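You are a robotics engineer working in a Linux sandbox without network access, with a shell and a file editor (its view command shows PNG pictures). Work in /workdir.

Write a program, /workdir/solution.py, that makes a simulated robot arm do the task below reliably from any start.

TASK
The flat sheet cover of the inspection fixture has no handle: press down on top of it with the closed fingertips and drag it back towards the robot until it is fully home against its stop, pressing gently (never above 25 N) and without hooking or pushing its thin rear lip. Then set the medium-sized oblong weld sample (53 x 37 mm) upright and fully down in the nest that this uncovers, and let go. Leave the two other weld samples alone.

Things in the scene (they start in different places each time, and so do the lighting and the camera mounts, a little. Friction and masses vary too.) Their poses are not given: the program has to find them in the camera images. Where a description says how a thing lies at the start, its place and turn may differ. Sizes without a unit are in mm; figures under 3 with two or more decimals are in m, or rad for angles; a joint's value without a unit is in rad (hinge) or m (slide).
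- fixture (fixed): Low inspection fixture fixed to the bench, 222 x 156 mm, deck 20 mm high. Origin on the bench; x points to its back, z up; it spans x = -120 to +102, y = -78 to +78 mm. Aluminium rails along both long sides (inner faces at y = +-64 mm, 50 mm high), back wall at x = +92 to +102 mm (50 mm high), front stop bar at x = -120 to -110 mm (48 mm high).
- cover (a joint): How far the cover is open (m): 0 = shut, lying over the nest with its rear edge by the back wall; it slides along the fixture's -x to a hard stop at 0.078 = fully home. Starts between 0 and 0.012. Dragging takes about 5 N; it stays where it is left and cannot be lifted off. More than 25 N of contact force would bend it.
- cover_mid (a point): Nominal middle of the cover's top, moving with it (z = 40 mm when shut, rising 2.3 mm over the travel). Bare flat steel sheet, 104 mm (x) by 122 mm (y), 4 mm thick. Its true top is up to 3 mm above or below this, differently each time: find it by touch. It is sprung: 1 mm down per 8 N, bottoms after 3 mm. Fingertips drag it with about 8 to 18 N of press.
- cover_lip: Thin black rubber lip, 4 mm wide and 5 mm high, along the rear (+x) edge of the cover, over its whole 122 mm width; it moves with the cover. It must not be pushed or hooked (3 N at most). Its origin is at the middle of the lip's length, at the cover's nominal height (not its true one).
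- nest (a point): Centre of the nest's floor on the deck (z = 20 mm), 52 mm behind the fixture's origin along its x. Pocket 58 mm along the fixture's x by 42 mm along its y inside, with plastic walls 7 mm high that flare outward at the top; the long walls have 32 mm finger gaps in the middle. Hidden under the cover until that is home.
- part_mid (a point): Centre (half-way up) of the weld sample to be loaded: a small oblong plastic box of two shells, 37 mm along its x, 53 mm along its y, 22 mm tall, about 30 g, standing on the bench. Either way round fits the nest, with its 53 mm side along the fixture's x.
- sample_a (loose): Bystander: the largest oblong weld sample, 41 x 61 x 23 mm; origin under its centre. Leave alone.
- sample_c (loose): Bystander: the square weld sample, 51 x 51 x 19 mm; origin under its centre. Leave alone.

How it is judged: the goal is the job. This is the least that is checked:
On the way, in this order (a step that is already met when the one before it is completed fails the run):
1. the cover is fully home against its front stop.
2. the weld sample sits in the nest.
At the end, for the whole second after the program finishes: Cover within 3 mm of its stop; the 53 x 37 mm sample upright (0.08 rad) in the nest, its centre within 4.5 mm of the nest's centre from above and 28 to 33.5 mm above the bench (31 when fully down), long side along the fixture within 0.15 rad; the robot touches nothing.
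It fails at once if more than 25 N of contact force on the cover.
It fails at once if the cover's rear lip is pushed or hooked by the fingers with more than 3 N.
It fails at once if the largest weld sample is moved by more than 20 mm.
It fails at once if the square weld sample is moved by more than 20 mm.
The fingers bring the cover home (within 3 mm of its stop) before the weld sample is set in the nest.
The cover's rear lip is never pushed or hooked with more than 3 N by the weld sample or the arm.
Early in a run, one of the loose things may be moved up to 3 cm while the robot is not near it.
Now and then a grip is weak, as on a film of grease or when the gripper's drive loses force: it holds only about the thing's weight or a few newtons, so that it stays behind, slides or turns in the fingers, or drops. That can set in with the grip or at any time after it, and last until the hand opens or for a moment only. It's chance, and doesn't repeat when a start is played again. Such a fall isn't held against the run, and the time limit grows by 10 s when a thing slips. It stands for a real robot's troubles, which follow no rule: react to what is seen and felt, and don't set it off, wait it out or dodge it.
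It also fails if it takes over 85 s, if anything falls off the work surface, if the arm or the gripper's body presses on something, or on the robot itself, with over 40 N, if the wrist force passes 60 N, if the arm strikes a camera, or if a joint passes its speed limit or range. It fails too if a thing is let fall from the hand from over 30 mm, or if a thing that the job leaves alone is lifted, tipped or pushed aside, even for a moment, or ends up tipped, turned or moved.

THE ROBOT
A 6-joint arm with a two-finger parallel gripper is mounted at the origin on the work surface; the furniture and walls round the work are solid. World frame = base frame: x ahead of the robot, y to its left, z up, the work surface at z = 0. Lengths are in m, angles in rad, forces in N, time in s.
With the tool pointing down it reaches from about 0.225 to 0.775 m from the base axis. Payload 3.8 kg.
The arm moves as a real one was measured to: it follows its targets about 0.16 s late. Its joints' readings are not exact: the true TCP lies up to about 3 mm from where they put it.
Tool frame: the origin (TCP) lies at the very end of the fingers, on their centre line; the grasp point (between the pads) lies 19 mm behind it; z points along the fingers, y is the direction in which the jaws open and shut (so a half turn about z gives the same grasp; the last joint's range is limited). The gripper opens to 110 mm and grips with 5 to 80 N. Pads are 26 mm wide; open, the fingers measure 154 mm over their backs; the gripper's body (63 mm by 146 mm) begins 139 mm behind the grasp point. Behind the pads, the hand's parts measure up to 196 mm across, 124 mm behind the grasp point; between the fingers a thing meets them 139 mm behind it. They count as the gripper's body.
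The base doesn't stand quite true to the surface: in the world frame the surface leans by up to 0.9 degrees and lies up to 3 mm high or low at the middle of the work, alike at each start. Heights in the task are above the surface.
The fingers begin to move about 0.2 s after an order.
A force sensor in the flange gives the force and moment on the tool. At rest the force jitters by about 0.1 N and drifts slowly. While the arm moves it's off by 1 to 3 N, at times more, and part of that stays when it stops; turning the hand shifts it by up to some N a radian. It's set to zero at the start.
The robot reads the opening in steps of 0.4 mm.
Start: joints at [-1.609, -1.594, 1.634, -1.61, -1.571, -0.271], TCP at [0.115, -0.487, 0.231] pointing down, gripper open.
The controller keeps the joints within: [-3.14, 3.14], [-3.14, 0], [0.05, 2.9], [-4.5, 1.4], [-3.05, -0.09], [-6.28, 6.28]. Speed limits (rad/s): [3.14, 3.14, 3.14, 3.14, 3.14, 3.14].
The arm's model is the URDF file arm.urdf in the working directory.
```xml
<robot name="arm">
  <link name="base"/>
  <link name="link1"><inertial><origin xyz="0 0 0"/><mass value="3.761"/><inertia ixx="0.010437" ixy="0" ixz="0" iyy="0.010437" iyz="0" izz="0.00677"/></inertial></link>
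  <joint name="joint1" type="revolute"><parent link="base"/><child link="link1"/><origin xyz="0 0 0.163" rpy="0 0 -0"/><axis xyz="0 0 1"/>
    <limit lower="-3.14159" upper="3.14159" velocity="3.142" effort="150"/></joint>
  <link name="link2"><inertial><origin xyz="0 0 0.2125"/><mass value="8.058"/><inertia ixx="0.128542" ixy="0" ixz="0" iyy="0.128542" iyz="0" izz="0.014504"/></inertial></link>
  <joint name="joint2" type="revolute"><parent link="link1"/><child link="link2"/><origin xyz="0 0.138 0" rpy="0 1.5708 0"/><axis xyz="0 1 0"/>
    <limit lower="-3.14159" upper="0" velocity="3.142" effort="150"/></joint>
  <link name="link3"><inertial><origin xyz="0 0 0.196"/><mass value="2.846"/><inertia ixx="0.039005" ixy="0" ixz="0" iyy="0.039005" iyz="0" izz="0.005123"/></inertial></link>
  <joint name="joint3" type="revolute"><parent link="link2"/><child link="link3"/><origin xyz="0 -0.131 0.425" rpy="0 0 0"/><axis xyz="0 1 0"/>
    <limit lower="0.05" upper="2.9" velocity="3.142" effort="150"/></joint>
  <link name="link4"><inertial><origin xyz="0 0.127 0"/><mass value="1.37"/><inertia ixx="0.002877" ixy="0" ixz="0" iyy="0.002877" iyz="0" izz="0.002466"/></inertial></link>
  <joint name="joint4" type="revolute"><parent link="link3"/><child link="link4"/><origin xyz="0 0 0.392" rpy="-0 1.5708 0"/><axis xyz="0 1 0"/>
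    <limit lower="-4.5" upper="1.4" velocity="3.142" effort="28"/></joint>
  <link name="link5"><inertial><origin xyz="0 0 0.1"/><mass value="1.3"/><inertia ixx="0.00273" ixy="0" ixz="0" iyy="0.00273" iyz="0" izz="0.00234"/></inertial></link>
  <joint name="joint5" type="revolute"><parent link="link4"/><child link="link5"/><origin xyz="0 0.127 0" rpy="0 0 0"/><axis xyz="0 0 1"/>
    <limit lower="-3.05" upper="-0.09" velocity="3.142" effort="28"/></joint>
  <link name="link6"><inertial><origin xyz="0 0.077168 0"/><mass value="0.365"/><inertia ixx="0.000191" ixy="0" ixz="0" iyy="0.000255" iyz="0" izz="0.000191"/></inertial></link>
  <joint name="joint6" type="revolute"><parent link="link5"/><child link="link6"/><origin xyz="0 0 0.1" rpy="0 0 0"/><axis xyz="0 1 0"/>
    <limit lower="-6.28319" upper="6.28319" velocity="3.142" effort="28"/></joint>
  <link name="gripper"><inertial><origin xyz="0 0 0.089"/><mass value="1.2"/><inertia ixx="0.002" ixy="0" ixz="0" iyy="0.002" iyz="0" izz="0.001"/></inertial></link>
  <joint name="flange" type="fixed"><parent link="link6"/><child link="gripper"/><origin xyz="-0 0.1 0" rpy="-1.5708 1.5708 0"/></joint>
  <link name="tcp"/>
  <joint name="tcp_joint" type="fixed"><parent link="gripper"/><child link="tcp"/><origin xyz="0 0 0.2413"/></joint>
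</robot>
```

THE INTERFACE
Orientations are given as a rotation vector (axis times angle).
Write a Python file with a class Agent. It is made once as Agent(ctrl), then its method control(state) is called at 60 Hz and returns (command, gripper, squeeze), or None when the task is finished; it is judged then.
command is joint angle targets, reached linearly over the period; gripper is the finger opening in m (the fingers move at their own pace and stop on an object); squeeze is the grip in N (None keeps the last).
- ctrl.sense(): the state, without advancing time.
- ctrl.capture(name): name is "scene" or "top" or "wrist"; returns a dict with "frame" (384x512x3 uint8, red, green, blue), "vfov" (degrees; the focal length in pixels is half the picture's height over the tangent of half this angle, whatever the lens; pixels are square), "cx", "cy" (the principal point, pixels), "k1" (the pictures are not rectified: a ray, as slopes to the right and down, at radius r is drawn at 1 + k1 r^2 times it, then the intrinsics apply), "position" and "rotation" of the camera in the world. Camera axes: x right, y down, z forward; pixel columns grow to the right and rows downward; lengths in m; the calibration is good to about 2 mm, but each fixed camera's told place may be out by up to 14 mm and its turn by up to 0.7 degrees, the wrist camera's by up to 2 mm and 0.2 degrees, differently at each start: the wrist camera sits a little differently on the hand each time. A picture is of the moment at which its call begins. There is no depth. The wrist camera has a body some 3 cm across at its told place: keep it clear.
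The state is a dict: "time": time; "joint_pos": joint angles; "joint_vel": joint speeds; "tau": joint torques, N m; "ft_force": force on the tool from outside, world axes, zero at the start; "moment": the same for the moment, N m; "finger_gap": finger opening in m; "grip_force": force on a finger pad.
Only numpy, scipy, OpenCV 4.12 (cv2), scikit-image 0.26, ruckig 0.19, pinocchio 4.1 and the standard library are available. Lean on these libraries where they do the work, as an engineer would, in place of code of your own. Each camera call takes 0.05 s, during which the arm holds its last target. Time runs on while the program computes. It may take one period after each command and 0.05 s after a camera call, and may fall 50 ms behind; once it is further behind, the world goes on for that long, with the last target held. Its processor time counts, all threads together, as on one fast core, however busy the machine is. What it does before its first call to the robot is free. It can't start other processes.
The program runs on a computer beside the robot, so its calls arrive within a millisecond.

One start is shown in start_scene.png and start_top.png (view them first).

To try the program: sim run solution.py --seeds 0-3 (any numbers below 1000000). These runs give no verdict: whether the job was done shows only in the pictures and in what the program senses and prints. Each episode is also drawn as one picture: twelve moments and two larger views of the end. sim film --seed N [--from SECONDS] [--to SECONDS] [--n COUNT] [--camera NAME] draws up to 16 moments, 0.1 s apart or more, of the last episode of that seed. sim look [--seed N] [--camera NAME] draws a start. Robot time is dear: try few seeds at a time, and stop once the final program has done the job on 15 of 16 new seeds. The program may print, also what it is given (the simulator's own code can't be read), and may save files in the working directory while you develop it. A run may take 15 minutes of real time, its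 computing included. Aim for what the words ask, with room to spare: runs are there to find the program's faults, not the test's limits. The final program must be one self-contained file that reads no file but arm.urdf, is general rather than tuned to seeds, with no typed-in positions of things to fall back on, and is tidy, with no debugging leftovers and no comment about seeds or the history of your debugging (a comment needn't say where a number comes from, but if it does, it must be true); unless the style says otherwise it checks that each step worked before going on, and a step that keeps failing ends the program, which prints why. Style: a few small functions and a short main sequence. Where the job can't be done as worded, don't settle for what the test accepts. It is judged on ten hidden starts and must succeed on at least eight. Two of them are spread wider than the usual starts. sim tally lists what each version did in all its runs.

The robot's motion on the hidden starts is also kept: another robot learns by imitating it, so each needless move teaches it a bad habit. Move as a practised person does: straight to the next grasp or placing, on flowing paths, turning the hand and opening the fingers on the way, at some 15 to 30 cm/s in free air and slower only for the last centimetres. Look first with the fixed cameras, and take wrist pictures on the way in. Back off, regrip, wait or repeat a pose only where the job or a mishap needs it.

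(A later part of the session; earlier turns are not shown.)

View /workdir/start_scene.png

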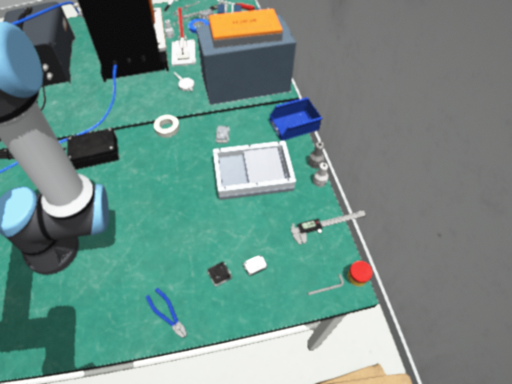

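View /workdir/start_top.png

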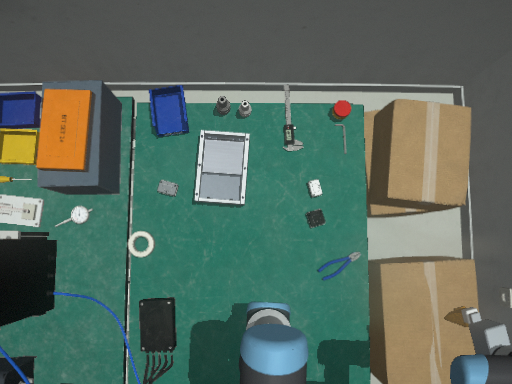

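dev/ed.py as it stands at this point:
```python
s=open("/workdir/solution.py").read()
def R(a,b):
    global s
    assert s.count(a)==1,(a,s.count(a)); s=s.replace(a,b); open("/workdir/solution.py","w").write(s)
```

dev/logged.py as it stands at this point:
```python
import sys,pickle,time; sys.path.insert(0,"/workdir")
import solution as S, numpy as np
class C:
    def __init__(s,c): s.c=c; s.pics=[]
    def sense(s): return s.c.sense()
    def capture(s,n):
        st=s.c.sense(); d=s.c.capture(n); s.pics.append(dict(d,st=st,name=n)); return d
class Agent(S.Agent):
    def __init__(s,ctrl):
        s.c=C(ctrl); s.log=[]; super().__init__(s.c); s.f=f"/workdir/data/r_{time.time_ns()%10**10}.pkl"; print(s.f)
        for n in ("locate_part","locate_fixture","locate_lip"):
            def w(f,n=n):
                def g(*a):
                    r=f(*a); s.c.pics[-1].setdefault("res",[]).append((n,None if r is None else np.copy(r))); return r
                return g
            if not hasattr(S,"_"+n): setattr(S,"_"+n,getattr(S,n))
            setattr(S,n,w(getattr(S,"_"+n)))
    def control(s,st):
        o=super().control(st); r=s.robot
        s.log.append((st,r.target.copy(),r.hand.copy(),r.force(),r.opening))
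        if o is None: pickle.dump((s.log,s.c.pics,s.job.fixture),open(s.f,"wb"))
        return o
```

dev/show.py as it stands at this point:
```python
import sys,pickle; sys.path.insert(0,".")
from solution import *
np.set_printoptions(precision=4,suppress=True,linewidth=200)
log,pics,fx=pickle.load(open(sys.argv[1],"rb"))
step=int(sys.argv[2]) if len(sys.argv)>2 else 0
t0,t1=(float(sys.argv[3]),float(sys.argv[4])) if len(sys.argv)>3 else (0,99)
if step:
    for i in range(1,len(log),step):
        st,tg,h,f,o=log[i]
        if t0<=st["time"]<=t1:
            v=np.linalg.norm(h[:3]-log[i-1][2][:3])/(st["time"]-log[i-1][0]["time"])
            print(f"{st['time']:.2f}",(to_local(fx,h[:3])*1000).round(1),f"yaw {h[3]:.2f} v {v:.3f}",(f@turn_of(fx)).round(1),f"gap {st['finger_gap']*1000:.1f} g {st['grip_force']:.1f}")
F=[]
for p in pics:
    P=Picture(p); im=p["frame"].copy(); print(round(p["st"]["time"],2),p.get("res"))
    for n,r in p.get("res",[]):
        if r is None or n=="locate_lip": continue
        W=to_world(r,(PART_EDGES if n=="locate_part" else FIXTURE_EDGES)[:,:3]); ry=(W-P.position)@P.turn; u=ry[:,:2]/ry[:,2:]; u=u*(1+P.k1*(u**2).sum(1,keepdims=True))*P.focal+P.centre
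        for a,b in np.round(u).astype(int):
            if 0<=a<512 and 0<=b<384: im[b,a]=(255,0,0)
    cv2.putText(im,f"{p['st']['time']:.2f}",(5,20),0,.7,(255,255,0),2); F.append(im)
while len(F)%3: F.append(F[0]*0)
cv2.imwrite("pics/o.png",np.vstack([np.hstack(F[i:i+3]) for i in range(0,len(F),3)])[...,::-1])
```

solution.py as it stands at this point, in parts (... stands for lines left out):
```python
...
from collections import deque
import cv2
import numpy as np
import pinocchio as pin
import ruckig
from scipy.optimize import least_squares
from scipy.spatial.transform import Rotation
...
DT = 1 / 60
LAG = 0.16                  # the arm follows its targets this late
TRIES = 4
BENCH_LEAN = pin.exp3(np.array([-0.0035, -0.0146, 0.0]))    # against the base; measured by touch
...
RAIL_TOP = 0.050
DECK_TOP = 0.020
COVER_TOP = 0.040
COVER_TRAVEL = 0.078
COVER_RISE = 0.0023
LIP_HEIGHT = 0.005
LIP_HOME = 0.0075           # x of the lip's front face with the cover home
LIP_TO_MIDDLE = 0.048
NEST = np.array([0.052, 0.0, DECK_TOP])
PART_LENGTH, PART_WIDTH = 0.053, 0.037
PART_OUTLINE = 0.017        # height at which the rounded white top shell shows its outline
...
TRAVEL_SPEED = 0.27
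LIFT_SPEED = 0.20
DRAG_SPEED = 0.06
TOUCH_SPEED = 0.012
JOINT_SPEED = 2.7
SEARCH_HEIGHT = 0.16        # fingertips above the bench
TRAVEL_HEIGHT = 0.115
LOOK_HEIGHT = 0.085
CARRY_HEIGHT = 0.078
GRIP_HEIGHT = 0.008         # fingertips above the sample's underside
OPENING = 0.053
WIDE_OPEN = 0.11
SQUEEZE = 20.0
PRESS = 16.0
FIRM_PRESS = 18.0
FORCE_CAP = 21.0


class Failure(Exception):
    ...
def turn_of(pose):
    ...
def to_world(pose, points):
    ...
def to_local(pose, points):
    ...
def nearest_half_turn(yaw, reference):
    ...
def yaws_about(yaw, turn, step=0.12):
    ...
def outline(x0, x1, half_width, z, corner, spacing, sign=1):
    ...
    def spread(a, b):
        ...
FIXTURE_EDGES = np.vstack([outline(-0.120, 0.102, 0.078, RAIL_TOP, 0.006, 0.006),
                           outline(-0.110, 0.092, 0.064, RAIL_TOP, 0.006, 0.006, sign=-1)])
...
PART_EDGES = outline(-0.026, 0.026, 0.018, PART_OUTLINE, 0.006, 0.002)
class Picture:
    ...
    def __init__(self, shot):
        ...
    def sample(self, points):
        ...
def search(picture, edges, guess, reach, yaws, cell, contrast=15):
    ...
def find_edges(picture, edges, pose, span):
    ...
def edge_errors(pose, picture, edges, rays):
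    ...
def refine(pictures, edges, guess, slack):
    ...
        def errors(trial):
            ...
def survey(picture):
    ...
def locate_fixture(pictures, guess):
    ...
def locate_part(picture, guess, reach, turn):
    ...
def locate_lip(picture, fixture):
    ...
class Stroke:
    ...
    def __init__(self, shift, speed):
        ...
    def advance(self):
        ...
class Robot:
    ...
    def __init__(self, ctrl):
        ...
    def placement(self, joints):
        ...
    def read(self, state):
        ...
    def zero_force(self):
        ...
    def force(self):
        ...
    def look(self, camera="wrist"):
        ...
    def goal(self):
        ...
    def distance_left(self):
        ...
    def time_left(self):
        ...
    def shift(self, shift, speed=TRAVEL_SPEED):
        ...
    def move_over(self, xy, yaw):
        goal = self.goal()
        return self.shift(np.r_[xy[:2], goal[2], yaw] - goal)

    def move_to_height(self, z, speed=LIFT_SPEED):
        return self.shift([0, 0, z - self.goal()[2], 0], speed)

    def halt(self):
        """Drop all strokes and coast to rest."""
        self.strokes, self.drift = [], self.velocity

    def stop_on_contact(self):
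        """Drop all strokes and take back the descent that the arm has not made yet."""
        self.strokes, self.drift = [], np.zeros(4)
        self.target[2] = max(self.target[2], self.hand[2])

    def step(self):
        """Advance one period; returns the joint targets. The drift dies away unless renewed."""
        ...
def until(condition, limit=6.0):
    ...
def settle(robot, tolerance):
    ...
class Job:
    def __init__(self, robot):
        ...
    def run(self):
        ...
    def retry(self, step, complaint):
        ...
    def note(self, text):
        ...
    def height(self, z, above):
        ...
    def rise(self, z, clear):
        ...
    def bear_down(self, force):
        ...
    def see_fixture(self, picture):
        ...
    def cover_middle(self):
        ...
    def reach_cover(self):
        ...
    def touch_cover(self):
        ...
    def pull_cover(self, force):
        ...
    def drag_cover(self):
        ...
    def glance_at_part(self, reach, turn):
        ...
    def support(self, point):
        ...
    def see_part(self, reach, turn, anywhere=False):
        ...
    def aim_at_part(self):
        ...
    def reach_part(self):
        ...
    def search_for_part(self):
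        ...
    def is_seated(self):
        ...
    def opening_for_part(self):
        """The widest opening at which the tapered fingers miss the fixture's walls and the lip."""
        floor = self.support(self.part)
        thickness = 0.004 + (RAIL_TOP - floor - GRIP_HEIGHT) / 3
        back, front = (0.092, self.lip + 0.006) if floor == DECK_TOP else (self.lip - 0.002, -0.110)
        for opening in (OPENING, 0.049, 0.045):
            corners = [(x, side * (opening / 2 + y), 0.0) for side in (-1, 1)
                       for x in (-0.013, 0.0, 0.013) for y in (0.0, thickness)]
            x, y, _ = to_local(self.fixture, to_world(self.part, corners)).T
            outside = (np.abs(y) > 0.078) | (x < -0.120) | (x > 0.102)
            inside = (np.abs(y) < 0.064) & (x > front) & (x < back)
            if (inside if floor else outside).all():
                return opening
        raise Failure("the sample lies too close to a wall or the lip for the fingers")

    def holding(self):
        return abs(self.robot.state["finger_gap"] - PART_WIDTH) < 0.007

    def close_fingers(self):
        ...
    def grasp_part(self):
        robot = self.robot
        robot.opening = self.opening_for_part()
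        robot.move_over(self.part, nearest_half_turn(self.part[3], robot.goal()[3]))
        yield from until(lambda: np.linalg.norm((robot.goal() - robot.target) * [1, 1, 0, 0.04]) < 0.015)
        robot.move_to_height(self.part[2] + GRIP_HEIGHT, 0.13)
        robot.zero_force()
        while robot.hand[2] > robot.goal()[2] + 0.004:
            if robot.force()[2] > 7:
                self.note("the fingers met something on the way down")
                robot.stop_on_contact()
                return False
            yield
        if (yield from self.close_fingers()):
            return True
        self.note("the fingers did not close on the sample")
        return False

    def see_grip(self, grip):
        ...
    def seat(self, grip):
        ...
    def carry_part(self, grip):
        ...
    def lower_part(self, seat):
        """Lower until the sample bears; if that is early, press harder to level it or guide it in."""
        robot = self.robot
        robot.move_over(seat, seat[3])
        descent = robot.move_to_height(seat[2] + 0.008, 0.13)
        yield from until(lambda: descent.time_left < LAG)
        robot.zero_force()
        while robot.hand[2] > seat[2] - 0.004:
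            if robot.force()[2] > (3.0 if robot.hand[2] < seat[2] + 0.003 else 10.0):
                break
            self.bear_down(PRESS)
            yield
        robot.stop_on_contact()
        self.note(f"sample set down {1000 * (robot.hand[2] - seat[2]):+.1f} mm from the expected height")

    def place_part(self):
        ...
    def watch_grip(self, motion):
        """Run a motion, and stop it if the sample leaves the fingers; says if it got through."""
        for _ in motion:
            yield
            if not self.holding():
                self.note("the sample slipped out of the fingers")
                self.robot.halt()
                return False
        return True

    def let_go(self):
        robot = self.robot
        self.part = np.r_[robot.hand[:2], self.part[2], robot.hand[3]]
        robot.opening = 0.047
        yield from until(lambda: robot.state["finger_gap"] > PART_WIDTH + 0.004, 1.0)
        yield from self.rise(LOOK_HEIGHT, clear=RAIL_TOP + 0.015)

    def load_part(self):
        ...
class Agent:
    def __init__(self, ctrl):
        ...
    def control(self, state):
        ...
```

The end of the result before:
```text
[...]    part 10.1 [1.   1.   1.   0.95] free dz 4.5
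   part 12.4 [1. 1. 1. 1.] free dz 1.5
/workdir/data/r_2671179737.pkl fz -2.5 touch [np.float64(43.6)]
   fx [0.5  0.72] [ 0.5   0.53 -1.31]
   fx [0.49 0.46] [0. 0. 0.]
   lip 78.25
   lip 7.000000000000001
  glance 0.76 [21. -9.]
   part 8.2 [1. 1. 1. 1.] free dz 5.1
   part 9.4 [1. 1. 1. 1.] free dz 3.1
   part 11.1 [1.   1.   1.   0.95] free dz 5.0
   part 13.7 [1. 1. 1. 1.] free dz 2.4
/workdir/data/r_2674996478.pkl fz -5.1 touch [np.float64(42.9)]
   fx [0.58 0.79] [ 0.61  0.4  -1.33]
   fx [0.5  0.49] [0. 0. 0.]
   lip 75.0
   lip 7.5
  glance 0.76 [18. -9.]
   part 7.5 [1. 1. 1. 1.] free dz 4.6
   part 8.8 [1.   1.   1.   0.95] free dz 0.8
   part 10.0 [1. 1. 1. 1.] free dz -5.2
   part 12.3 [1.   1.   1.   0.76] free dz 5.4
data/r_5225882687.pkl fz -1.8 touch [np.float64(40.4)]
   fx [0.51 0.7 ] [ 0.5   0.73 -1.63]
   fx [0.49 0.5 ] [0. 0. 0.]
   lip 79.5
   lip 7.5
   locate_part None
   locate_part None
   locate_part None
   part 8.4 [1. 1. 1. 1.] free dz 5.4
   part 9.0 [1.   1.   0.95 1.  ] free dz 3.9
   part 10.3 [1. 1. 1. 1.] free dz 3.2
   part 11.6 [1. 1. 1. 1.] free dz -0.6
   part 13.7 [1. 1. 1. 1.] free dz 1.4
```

```bash
cd /workdir; PYTHONPATH=dev python3 - <<'E'
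from ed import R
R('''FIXTURE_EDGES[:, :3] -= 0.0006 * FIXTURE_EDGES[:, 3:]       # the edges are chamfered''','''FIXTURE_EDGES[:, :3] -= 0.0006 * FIXTURE_EDGES[:, 3:] + (0, 0, 0.001)   # the edges are chamfered''')
R("= 0.048      # the stop","= 0.048                  # the stop")
R("GRIP_HEIGHT = 0.008 ","GRIP_HEIGHT = 0.009 ")
R("np.array([0.0, 0.0, 0.008])","np.array([0.0, 0.0, 0.009])")
E
for k in a b c; do case $k in a) C="l[2]>.010";; b) C="l[2]>.05 and abs(l[1])<.25";; c) C="l[2]>.05 and abs(l[1])<.045";; esac
cat > dev/drop_$k.py <<E
import sys; sys.path[:0]=["/workdir","/workdir/dev"]
import logged, solution as S
class Agent(logged.Agent):
    n=None
    def control(s,st):
        o=super().control(st)
        if o is None: return o
        if s.n is None and s.robot.holding() and st["grip_force"]>5 and s.robot.opening==0:
            l=S.to_local(s.job.fixture,s.robot.hand[:3])
            if $C: s.n=14; print("inject",st["time"],l)
        if s.n: s.n-=1; return o[0],.041,o[2]
        return o
E
done
(sim run dev/drop_a.py --seeds 5; sim run dev/drop_b.py --seeds 4; sim run dev/drop_c.py --seeds 6) | tee out.txt
```

```text
seed 5: stopped at 0.05 s: the program stopped with an error, or used up its computing time (0.05 s)
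  peaks (forces smoothed over 0.04 s; joint_speed as a share of its limit): {'wrist_N': 0.01, 'joint_speed': 0.0}
  printed:
    Traceback (most recent call last):
      File "/workdir/dev/drop_a.py", line 8, in control
        if s.n is None and s.robot.holding() and st["grip_force"]>5 and s.robot.opening==0:
                           ^^^^^^^^^^^^^^^
    AttributeError: 'Robot' object has no attribute 'holding'
    /workdir/data/r_5019492464.pkl
1 run
seed 4: stopped at 0.05 s: the program stopped with an error, or used up its computing time (0.05 s)
  peaks (forces smoothed over 0.04 s; joint_speed as a share of its limit): {'wrist_N': 0.01, 'joint_speed': 0.0}
  printed:
    Traceback (most recent call last):
      File "/workdir/dev/drop_b.py", line 8, in control
        if s.n is None and s.robot.holding() and st["grip_force"]>5 and s.robot.opening==0:
                           ^^^^^^^^^^^^^^^
    AttributeError: 'Robot' object has no attribute 'holding'
    /workdir/data/r_6963396594.pkl
1 run
seed 6: stopped at 0.05 s: the program stopped with an error, or used up its computing time (0.05 s)
  peaks (forces smoothed over 0.04 s; joint_speed as a share of its limit): {'wrist_N': 0.01, 'joint_speed': 0.0}
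  printed:
    Traceback (most recent call last):
      File "/workdir/dev/drop_c.py", line 8, in control
        if s.n is None and s.robot.holding() and st["grip_force"]>5 and s.robot.opening==0:
                           ^^^^^^^^^^^^^^^
    AttributeError: 'Robot' object has no attribute 'holding'
    /workdir/data/r_8508680619.pkl
1 run
```

```bash
cd /workdir; sed -i 's/s.robot.holding()/s.job.holding()/' dev/drop_?.py
(sim run dev/drop_a.py --seeds 5; sim run dev/drop_b.py --seeds 4; sim run dev/drop_c.py --seeds 6) | tee out.txt
```

```text
seed 5: ran (18.47 s, 0.13 s of it while the program computed)
  peaks (forces smoothed over 0.04 s; joint_speed as a share of its limit): {'wrist_N': 17.89, 'joint_speed': 0.21}
  printed:
    /workdir/data/r_5270486039.pkl
      6.5 s: cover +0.0 mm from its stop
    inject 10.1 [-0.04122118 -0.36218542  0.01017652]
     10.6 s: the sample slipped out of the fingers
     16.2 s: sample set down -0.2 mm from the expected height
     17.1 s: sample in the nest, off by (+1.1, +0.8) mm and +0.03 rad
     17.1 s: done
seed 5 drawn, picture: /workdir/pics/film_24_5.png
1 run
seed 4: ran (20.91 s, 0.06 s of it while the program computed)
  peaks (forces smoothed over 0.04 s; joint_speed as a share of its limit): {'wrist_N': 17.75, 'joint_speed': 0.6}
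  printed:
    /workdir/data/r_6098278150.pkl
      6.2 s: cover +0.3 mm from its stop
      9.4 s: the sample slipped out of the fingers
    inject 11.7917 [ 0.00461337 -0.1724306   0.05168137]
     12.3 s: the sample slipped out of the fingers
     13.3 s: searching for the sample
     18.6 s: sample set down -0.3 mm from the expected height
     19.6 s: sample in the nest, off by (+0.0, +0.7) mm and +0.02 rad
     19.6 s: done
seed 4 drawn, picture: /workdir/pics/film_25_4.png
1 run
seed 6: stopped at 12.94 s: the force at the wrist passed 60 N (12.94 s, 0.16 s of it while the program computed)
  peaks (forces smoothed over 0.04 s; joint_speed as a share of its limit): {'wrist_N': 61.8, 'joint_speed': 0.49}
  printed:
    /workdir/data/r_1676928571.pkl
      6.4 s: cover +0.0 mm from its stop
    inject 12.1583 [ 0.06602017 -0.04137597  0.08034521]
     12.7 s: the sample slipped out of the fingers
seed 6 drawn, picture: /workdir/pics/film_26_6.png
1 run
```

```bash
cd /workdir; python3 dev/show.py data/r_6098278150.pkl 6 8.5 16.5; sim film --seed 6 --from 11.9 --to 12.94 --n 10 --camera wrist
```

View /workdir/pics/o.png

View /workdir/pics/film_26_6.png

```text
8.57 [   2.  -174.3   15.5] yaw 0.46 v 0.075 [-0.3  0.4 -1.5] gap 53.1 g 0.0
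8.68 [   2.  -174.3   11.1] yaw 0.46 v 0.030 [ 0.6  0.4 -0.7] gap 53.1 g 0.0
8.78 [   2.  -174.3    9.6] yaw 0.46 v 0.008 [ 0.2  0.6 -0.6] gap 53.1 g 0.0
8.88 [   2.  -174.3    9.1] yaw 0.46 v 0.003 [ 0.2  0.1 -0.4] gap 43.9 g 0.0
9.03 [   2.1 -174.3    9.1] yaw 0.46 v 0.001 [-0.6  0.4  1.5] gap 35.4 g 20.0
9.12 [   2.  -174.3    9.3] yaw 0.46 v 0.008 [ 0.2  0.4 -0.5] gap 36.6 g 4.3
9.22 [   1.9 -174.3   12.2] yaw 0.46 v 0.049 [ 0.5  0.9 -0.8] gap 37.0 g 1.5
9.32 [   2.  -174.3   20.7] yaw 0.46 v 0.112 [ 0.1  1.  -1.3] gap 36.6 g 1.4
9.43 [   2.5 -174.2   35.1] yaw 0.46 v 0.160 [-0.1  1.3 -1.1] gap 13.1 g 0.0
9.53 [   4.1 -173.4   51.1] yaw 0.46 v 0.148 [0.5 0.6 0.4] gap 1.5 g 0.0
9.62 [   5.3 -172.5   61.2] yaw 0.45 v 0.070 [0.7 0.6 0.3] gap 5.4 g 0.0
9.72 [   5.6 -172.    65.3] yaw 0.45 v 0.025 [ 0.1  0.7 -0.4] gap 36.6 g 0.0
9.82 [   5.6 -171.8   66.7] yaw 0.45 v 0.007 [ 0.7  0.4 -0.8] gap 45.8 g 0.0
9.93 [   5.4 -171.9   67.4] yaw 0.45 v 0.013 [ 0.   0.4 -0.5] gap 47.0 g 0.0
10.07 [   4.  -173.2   71.1] yaw 0.46 v 0.037 [-0.6  0.3 -1. ] gap 52.4 g 0.0
10.18 [   3.4 -173.9   75.3] yaw 0.46 v 0.042 [-0.6 -0.   0.4] gap 52.7 g 0.0
10.28 [   3.4 -174.2   76.1] yaw 0.46 v 0.025 [-0.7  0.2  1.2] gap 53.1 g 0.0
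10.38 [   3.2 -174.2   69.3] yaw 0.46 v 0.091 [-0.5  0.1  0.2] gap 53.1 g 0.0
10.47 [   2.9 -174.2   58.3] yaw 0.46 v 0.119 [-0.5 -0.   0.6] gap 53.1 g 0.0
10.57 [   2.7 -174.2   45.9] yaw 0.45 v 0.126 [ 0.   0.  -0.3] gap 53.1 g 0.0
10.68 [   2.4 -174.2   33.1] yaw 0.45 v 0.126 [-0.5  0.2  0.4] gap 53.1 g 0.0
10.78 [   2.1 -174.2   21.3] yaw 0.45 v 0.105 [-0.4 -0.5 -0.8] gap 53.1 g 0.0
10.88 [   1.8 -174.1   13.5] yaw 0.45 v 0.055 [-0.5  0.4 -0.5] gap 53.1 g 0.0
10.97 [   1.8 -174.1   10.3] yaw 0.45 v 0.021 [-0.1  0.6 -0.1] gap 53.1 g 0.0
11.07 [   1.8 -174.1    9.4] yaw 0.45 v 0.006 [-0.2  0.3  0.3] gap 53.1 g 0.0
11.18 [   1.9 -174.1    9.1] yaw 0.45 v 0.001 [-0.5  0.5  1.1] gap 35.0 g 20.6
11.32 [   1.9 -174.1    9.1] yaw 0.45 v 0.001 [-0.8  0.3  1.6] gap 35.0 g 20.0
11.43 [   1.8 -174.1    9.8] yaw 0.45 v 0.018 [-0.6  0.4 -0.6] gap 35.0 g 20.0
11.53 [   1.7 -174.1   14.3] yaw 0.45 v 0.068 [-0.3  0.3 -2.2] gap 35.0 g 20.0
11.62 [   1.9 -174.1   25. ] yaw 0.45 v 0.132 [-0.5  0.2 -1.8] gap 35.0 g 20.0
11.72 [   2.8 -173.8   40.6] yaw 0.45 v 0.168 [-0.3  0.4 -0.9] gap 35.0 g 20.0
11.82 [   6.3 -171.    56.9] yaw 0.43 v 0.169 [-1.2 -0.9  0.4] gap 35.0 g 20.0
11.93 [  14.9 -162.4   69. ] yaw 0.38 v 0.184 [-2.  -2.1  1.4] gap 35.0 g 20.0
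12.03 [  27.6 -146.7   75.2] yaw 0.29 v 0.234 [-0.8 -2.3  1.2] gap 37.7 g 0.0
12.12 [  40.  -124.5   77.3] yaw 0.16 v 0.264 [-0.6 -1.5  0. ] gap 40.8 g 0.0
12.22 [ 48.  -98.9  77.8] yaw 0.02 v 0.270 [-1.2 -1.7 -0.3] gap 40.8 g 0.0
12.32 [ 51.4 -72.3  77.9] yaw -0.09 v 0.267 [-2.2 -1.1  0.7] gap 15.0 g 0.0
12.43 [ 52.4 -47.5  78. ] yaw -0.17 v 0.215 [-2.1 -0.5 -0.5] gap 1.9 g 0.0
12.53 [ 52.5 -32.7  78. ] yaw -0.22 v 0.101 [-1.9 -0.7 -0.1] gap 5.4 g 0.0
12.62 [ 52.5 -26.6  78. ] yaw -0.23 v 0.038 [-2.4 -0.8  0.4] gap 36.6 g 0.0
12.72 [ 52.4 -24.5  78. ] yaw -0.24 v 0.012 [-2.4 -1.7  0.3] gap 45.8 g 0.0
12.82 [ 52.4 -24.2  78.3] yaw -0.24 v 0.011 [-2.1 -1.8 -0.1] gap 47.0 g 0.0
12.93 [ 52.3 -26.9  80.2] yaw -0.23 v 0.055 [-2.6 -0.9  0.1] gap 51.2 g 0.0
13.03 [ 52.2 -35.3  83. ] yaw -0.20 v 0.113 [-2.1 -0.3  0.6] gap 52.7 g 0.0
13.12 [ 51.9 -48.7  84.4] yaw -0.16 v 0.147 [-1.9 -0.6 -0.4] gap 53.1 g 0.0
13.22 [ 51.5 -63.2  84.8] yaw -0.12 v 0.134 [-1.6 -1.4 -0.6] gap 53.1 g 0.0
13.38 [ 50.9 -76.9  85. ] yaw -0.07 v 0.052 [-2.4 -1.6  0.3] gap 53.1 g 0.0
13.47 [ 50.8 -79.9  85.1] yaw -0.06 v 0.020 [-1.7 -1.2 -0.3] gap 53.1 g 0.0
13.57 [ 50.6 -80.8  86.7] yaw -0.06 v 0.031 [-1.7 -1.  -1.1] gap 57.7 g 0.0
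13.68 [ 50.6 -81.1  93.1] yaw -0.06 v 0.091 [-2.4 -0.7 -1.1] gap 92.0 g 0.0
13.78 [ 50.9 -81.1 106. ] yaw -0.06 v 0.153 [-2.4 -1.9 -1.4] gap 107.8 g 0.0
13.88 [ 51.5 -81.2 123.2] yaw -0.06 v 0.179 [-1.8 -1.5 -0.8] gap 109.7 g 0.0
13.97 [ 51.9 -81.2 140. ] yaw -0.06 v 0.154 [-2.1 -1.1  0.9] gap 110.1 g 0.0
14.07 [ 52.1 -81.2 151.8] yaw -0.06 v 0.093 [-1.6 -0.7  0.6] gap 110.1 g 0.0
14.22 [ 52.  -81.2 158.6] yaw -0.06 v 0.020 [-1.6 -0.9  0.1] gap 110.1 g 0.0
14.32 [ 51.9 -81.3 159.4] yaw -0.06 v 0.006 [-1.9 -0.7 -0.3] gap 110.1 g 0.0
14.43 [ 52.  -83.6 157.5] yaw -0.05 v 0.055 [-1.2 -0.5  0.9] gap 110.1 g 0.0
14.53 [ 52.3 -91.  150.1] yaw -0.02 v 0.143 [-1.2 -0.8  2.4] gap 110.1 g 0.0
14.62 [  52.7 -103.5  136.2] yaw 0.04 v 0.212 [-1.6 -0.4  1.6] gap 110.1 g 0.0
14.72 [  52.9 -117.4  118.6] yaw 0.09 v 0.219 [-1.7 -1.  -0.5] gap 110.1 g 0.0
14.82 [  52.7 -127.8  102.5] yaw 0.13 v 0.166 [-1.  -2.5 -0.5] gap 110.1 g 0.0
14.97 [  52.3 -133.8   88.8] yaw 0.16 v 0.070 [ 0.5  0.1 -0.8] gap 110.1 g 0.0
15.07 [  52.4 -134.7   86.1] yaw 0.16 v 0.019 [-0.   0.2  0.3] gap 110.1 g 0.0
15.18 [  52.6 -135.    84.1] yaw 0.16 v 0.030 [0.1 0.7 0.6] gap 108.6 g 0.0
15.28 [  52.7 -135.2   78.6] yaw 0.16 v 0.076 [0.6 0.2 1.5] gap 77.8 g 0.0
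15.38 [  52.6 -135.3   68.6] yaw 0.16 v 0.112 [0.4 0.3 1.3] gap 56.2 g 0.0
15.47 [  52.4 -135.3   56.6] yaw 0.16 v 0.124 [-0.3  0.9  0.6] gap 53.5 g 0.0
15.57 [  52.2 -135.3   43.8] yaw 0.16 v 0.128 [-0.1  0.5  0.6] gap 53.1 g 0.0
15.68 [  52.  -135.3   31. ] yaw 0.16 v 0.128 [-0.   0.2  0.4] gap 53.1 g 0.0
15.78 [  51.6 -135.3   19.6] yaw 0.16 v 0.099 [0.1 0.5 0.2] gap 53.1 g 0.0
15.88 [  51.4 -135.3   12.8] yaw 0.16 v 0.047 [0.4 0.2 0.2] gap 53.1 g 0.0
15.97 [  51.4 -135.3   10.1] yaw 0.16 v 0.016 [-0.1  0.9 -0.1] gap 53.1 g 0.0
16.07 [  51.4 -135.3    9.3] yaw 0.16 v 0.005 [-0.1  0.5  0.4] gap 53.1 g 0.0
16.23 [  51.5 -135.3    9.1] yaw 0.16 v 0.001 [-0.6  0.9  1.3] gap 35.0 g 20.0
16.32 [  51.5 -135.3    9.1] yaw 0.16 v 0.002 [-0.6  0.5  0.9] gap 35.0 g 20.0
16.43 [  51.4 -135.3   10.2] yaw 0.16 v 0.023 [-0.4  0.6 -0.3] gap 35.0 g 20.0
0.0 None
2.71 [('locate_fixture', array([ 0.5168,  0.0621, -0.0054, -0.2368]))]
3.39 [('locate_fixture', array([ 0.5162,  0.0617, -0.004 , -0.2357])), ('locate_lip', array(0.075))]
6.22 [('locate_lip', array(0.0078))]
6.28 None
7.66 [('locate_part', array([ 0.4774, -0.1083, -0.004 ,  0.4638]))]
8.91 [('locate_part', array([ 0.4779, -0.1089, -0.004 ,  0.4563]))]
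9.93 [('locate_part', array([ 0.4773, -0.1081, -0.004 ,  0.4549]))]
11.18 [('locate_part', array([ 0.4778, -0.1085, -0.004 ,  0.4569]))]
13.29 [('locate_part', None)]
14.12 [('locate_part', array([ 0.5345, -0.0816, -0.0033,  0.1649]))]
14.91 [('locate_part', array([ 0.5346, -0.0819, -0.0033,  0.1579]))]
16.16 [('locate_part', array([ 0.5337, -0.0826, -0.0033,  0.1602]))]
17.27 [('locate_part', array([ 0.5573,  0.0065,  0.0655, -0.2104]))]
19.56 [('locate_part', array([ 0.5667,  0.0503,  0.0167, -0.2167]))]
picture: /workdir/pics/part_0_6.png
```

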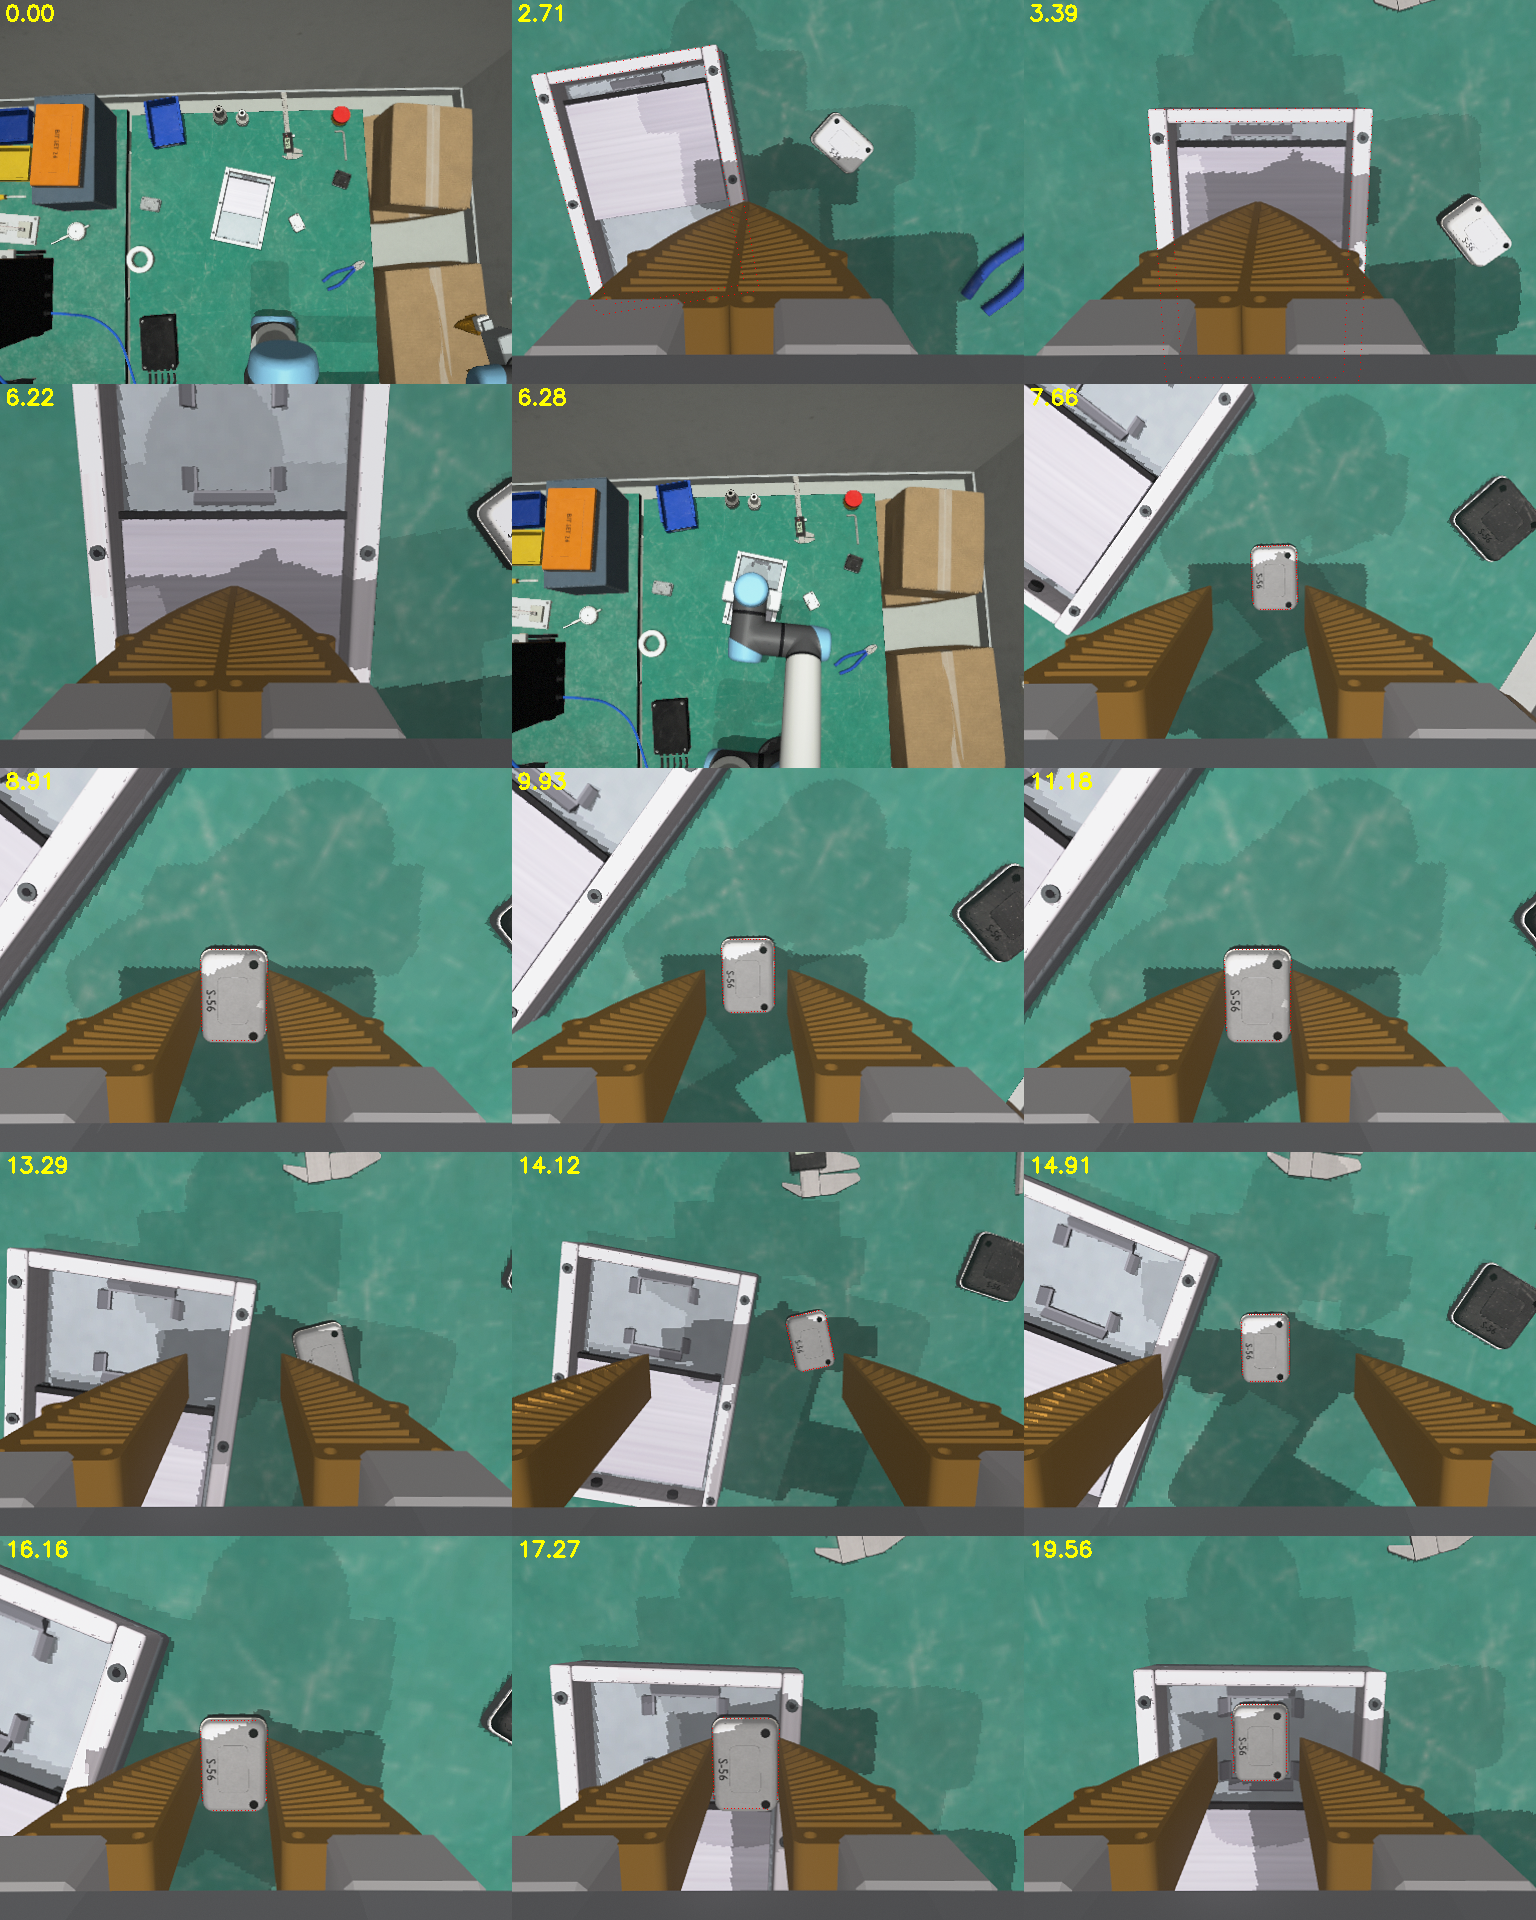

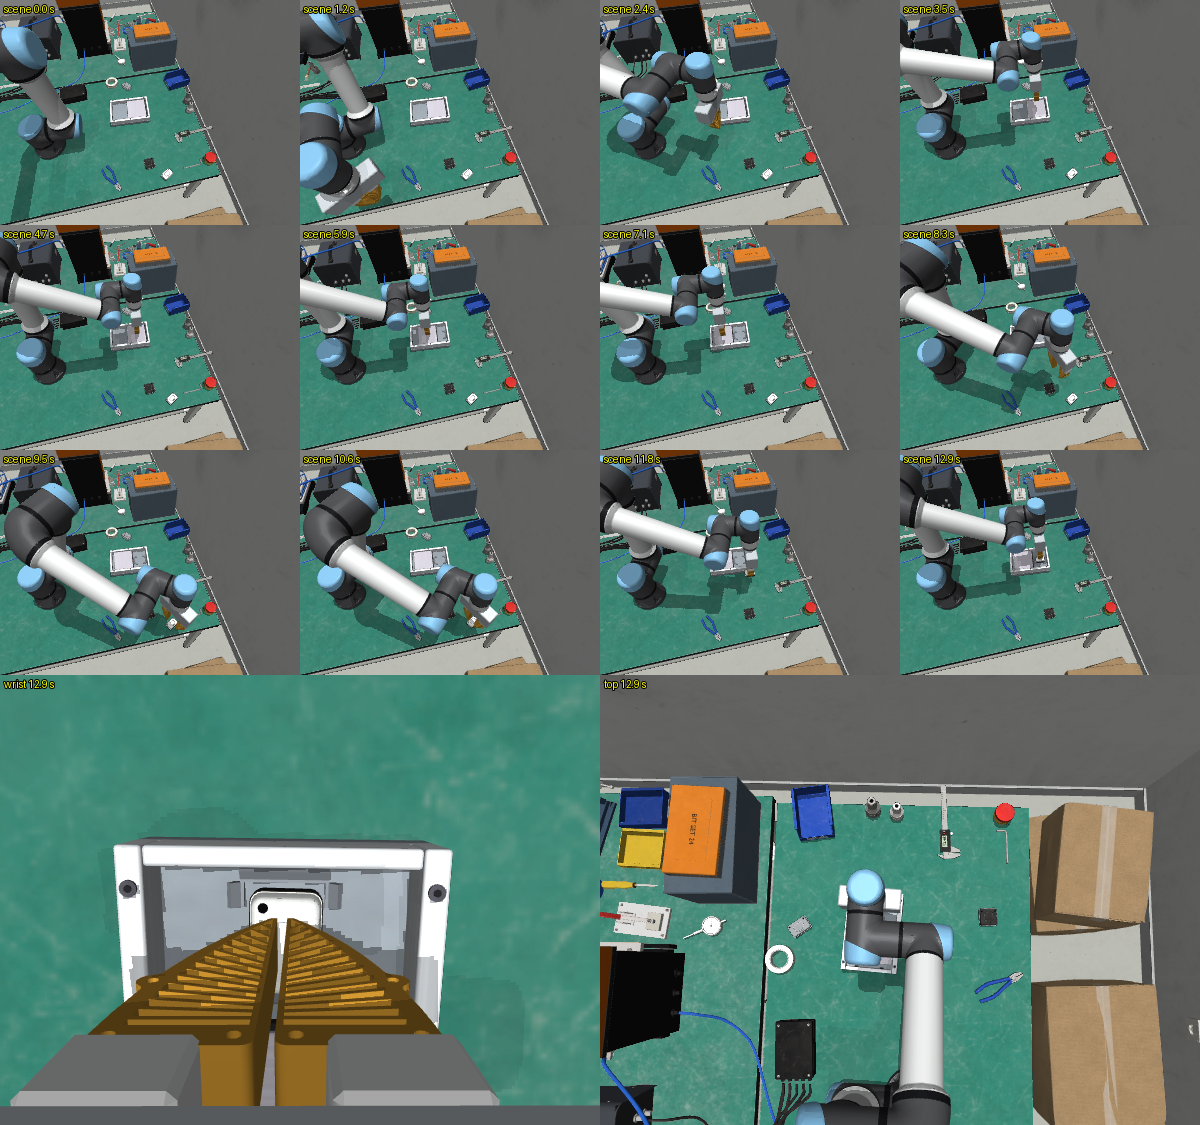

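```bash
cd /workdir; PYTHONPATH=dev python3 - <<'E'
from ed import R
R('''    def halt(self):
        """Drop all strokes and coast to rest."""
        self.strokes, self.drift = [], self.velocity

    def stop_on_contact(self):
        """Drop all strokes and take back the descent that the arm has not made yet."""
        self.strokes, self.drift = [], np.zeros(4)
        self.target[2] = max(self.target[2], self.hand[2])
''','''    def halt(self):
        """Coast to rest, but take back at once any descent that the arm has not made yet."""
        self.strokes, self.drift = [], self.velocity.copy()
        self.drift[2] = max(self.drift[2], 0.0)
        self.target[2] = max(self.target[2], self.hand[2])
''')
R('''                robot.stop_on_contact()
                return False''','''                robot.halt()
                return False''')
R("robot.stop_on_contact()","robot.halt()")
R("seat[2] + 0.008, 0.13)","seat[2] + 0.007, 0.10)")
R('return abs(self.robot.state["finger_gap"] - PART_WIDTH) < 0.007','return -0.005 < self.robot.state["finger_gap"] - PART_WIDTH < 0.007')
R('''        robot.opening = 0.047
        yield from until(lambda: robot.state["finger_gap"] > PART_WIDTH + 0.004, 1.0)
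''','''        robot.opening = NARROW_OPEN
        yield from until(lambda: not self.holding(), 1.0)
''')
R("WIDE_OPEN = 0.11","NARROW_OPEN = 0.046\nWIDE_OPEN = 0.11")
R("(OPENING, 0.049, 0.045)","np.linspace(OPENING, NARROW_OPEN, 3)")
R("- PART_WIDTH < 0.007","- PART_WIDTH < 0.005")
R('''return -0.005 < self.robot.state["finger_gap"] - PART_WIDTH < 0.005''','''return abs(self.robot.state["finger_gap"] - PART_WIDTH) < 0.005''')
E
sed 's/<.045/<.085/' dev/drop_c.py > dev/drop_d.py
(sim run dev/drop_c.py --seeds 6; sim run dev/drop_d.py --seeds 7-8) | tee out.txt
```

```text
seed 6: ran (17.67 s, 0.17 s of it while the program computed)
  peaks (forces smoothed over 0.04 s; joint_speed as a share of its limit): {'wrist_N': 17.26, 'joint_speed': 0.49}
  printed:
    /workdir/data/r_9102093142.pkl
      6.4 s: cover +0.0 mm from its stop
    inject 12.1833 [ 0.06544411 -0.04145853  0.08037456]
     12.7 s: the sample slipped out of the fingers
     12.9 s: searching for the sample
     16.1 s: the sample slipped out of the fingers
     16.3 s: giving up: the sample lies too close to a wall or the lip for the fingers
seed 6 drawn, picture: /workdir/pics/film_27_6.png
1 run
seed 7: ran (17.56 s, 0.07 s of it while the program computed)
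  peaks (forces smoothed over 0.04 s; joint_speed as a share of its limit): {'wrist_N': 17.8, 'joint_speed': 0.55}
  printed:
    /workdir/data/r_8642573201.pkl
      6.3 s: cover +0.0 mm from its stop
    inject 9.575 [-0.20986642  0.06915543  0.05163552]
     10.1 s: the sample slipped out of the fingers
     15.3 s: sample set down +0.1 mm from the expected height
     16.2 s: sample in the nest, off by (+0.4, -0.2) mm and +0.03 rad
     16.2 s: done
seed 8: ran (21.33 s, 0.32 s of it while the program computed)
  peaks (forces smoothed over 0.04 s; joint_speed as a share of its limit): {'wrist_N': 17.6, 'joint_speed': 0.73}
  printed:
    /workdir/data/r_8609625200.pkl
      6.7 s: cover -0.5 mm from its stop
    inject 12.2167 [ 0.05450383 -0.08141413  0.07978736]
     12.8 s: the sample slipped out of the fingers
     12.9 s: searching for the sample
     20.0 s: giving up: the sample cannot be seen lying upright
seed 7 drawn, picture: /workdir/pics/film_29_7.png
seed 8 drawn, picture: /workdir/pics/film_29_8.png
2 run
```

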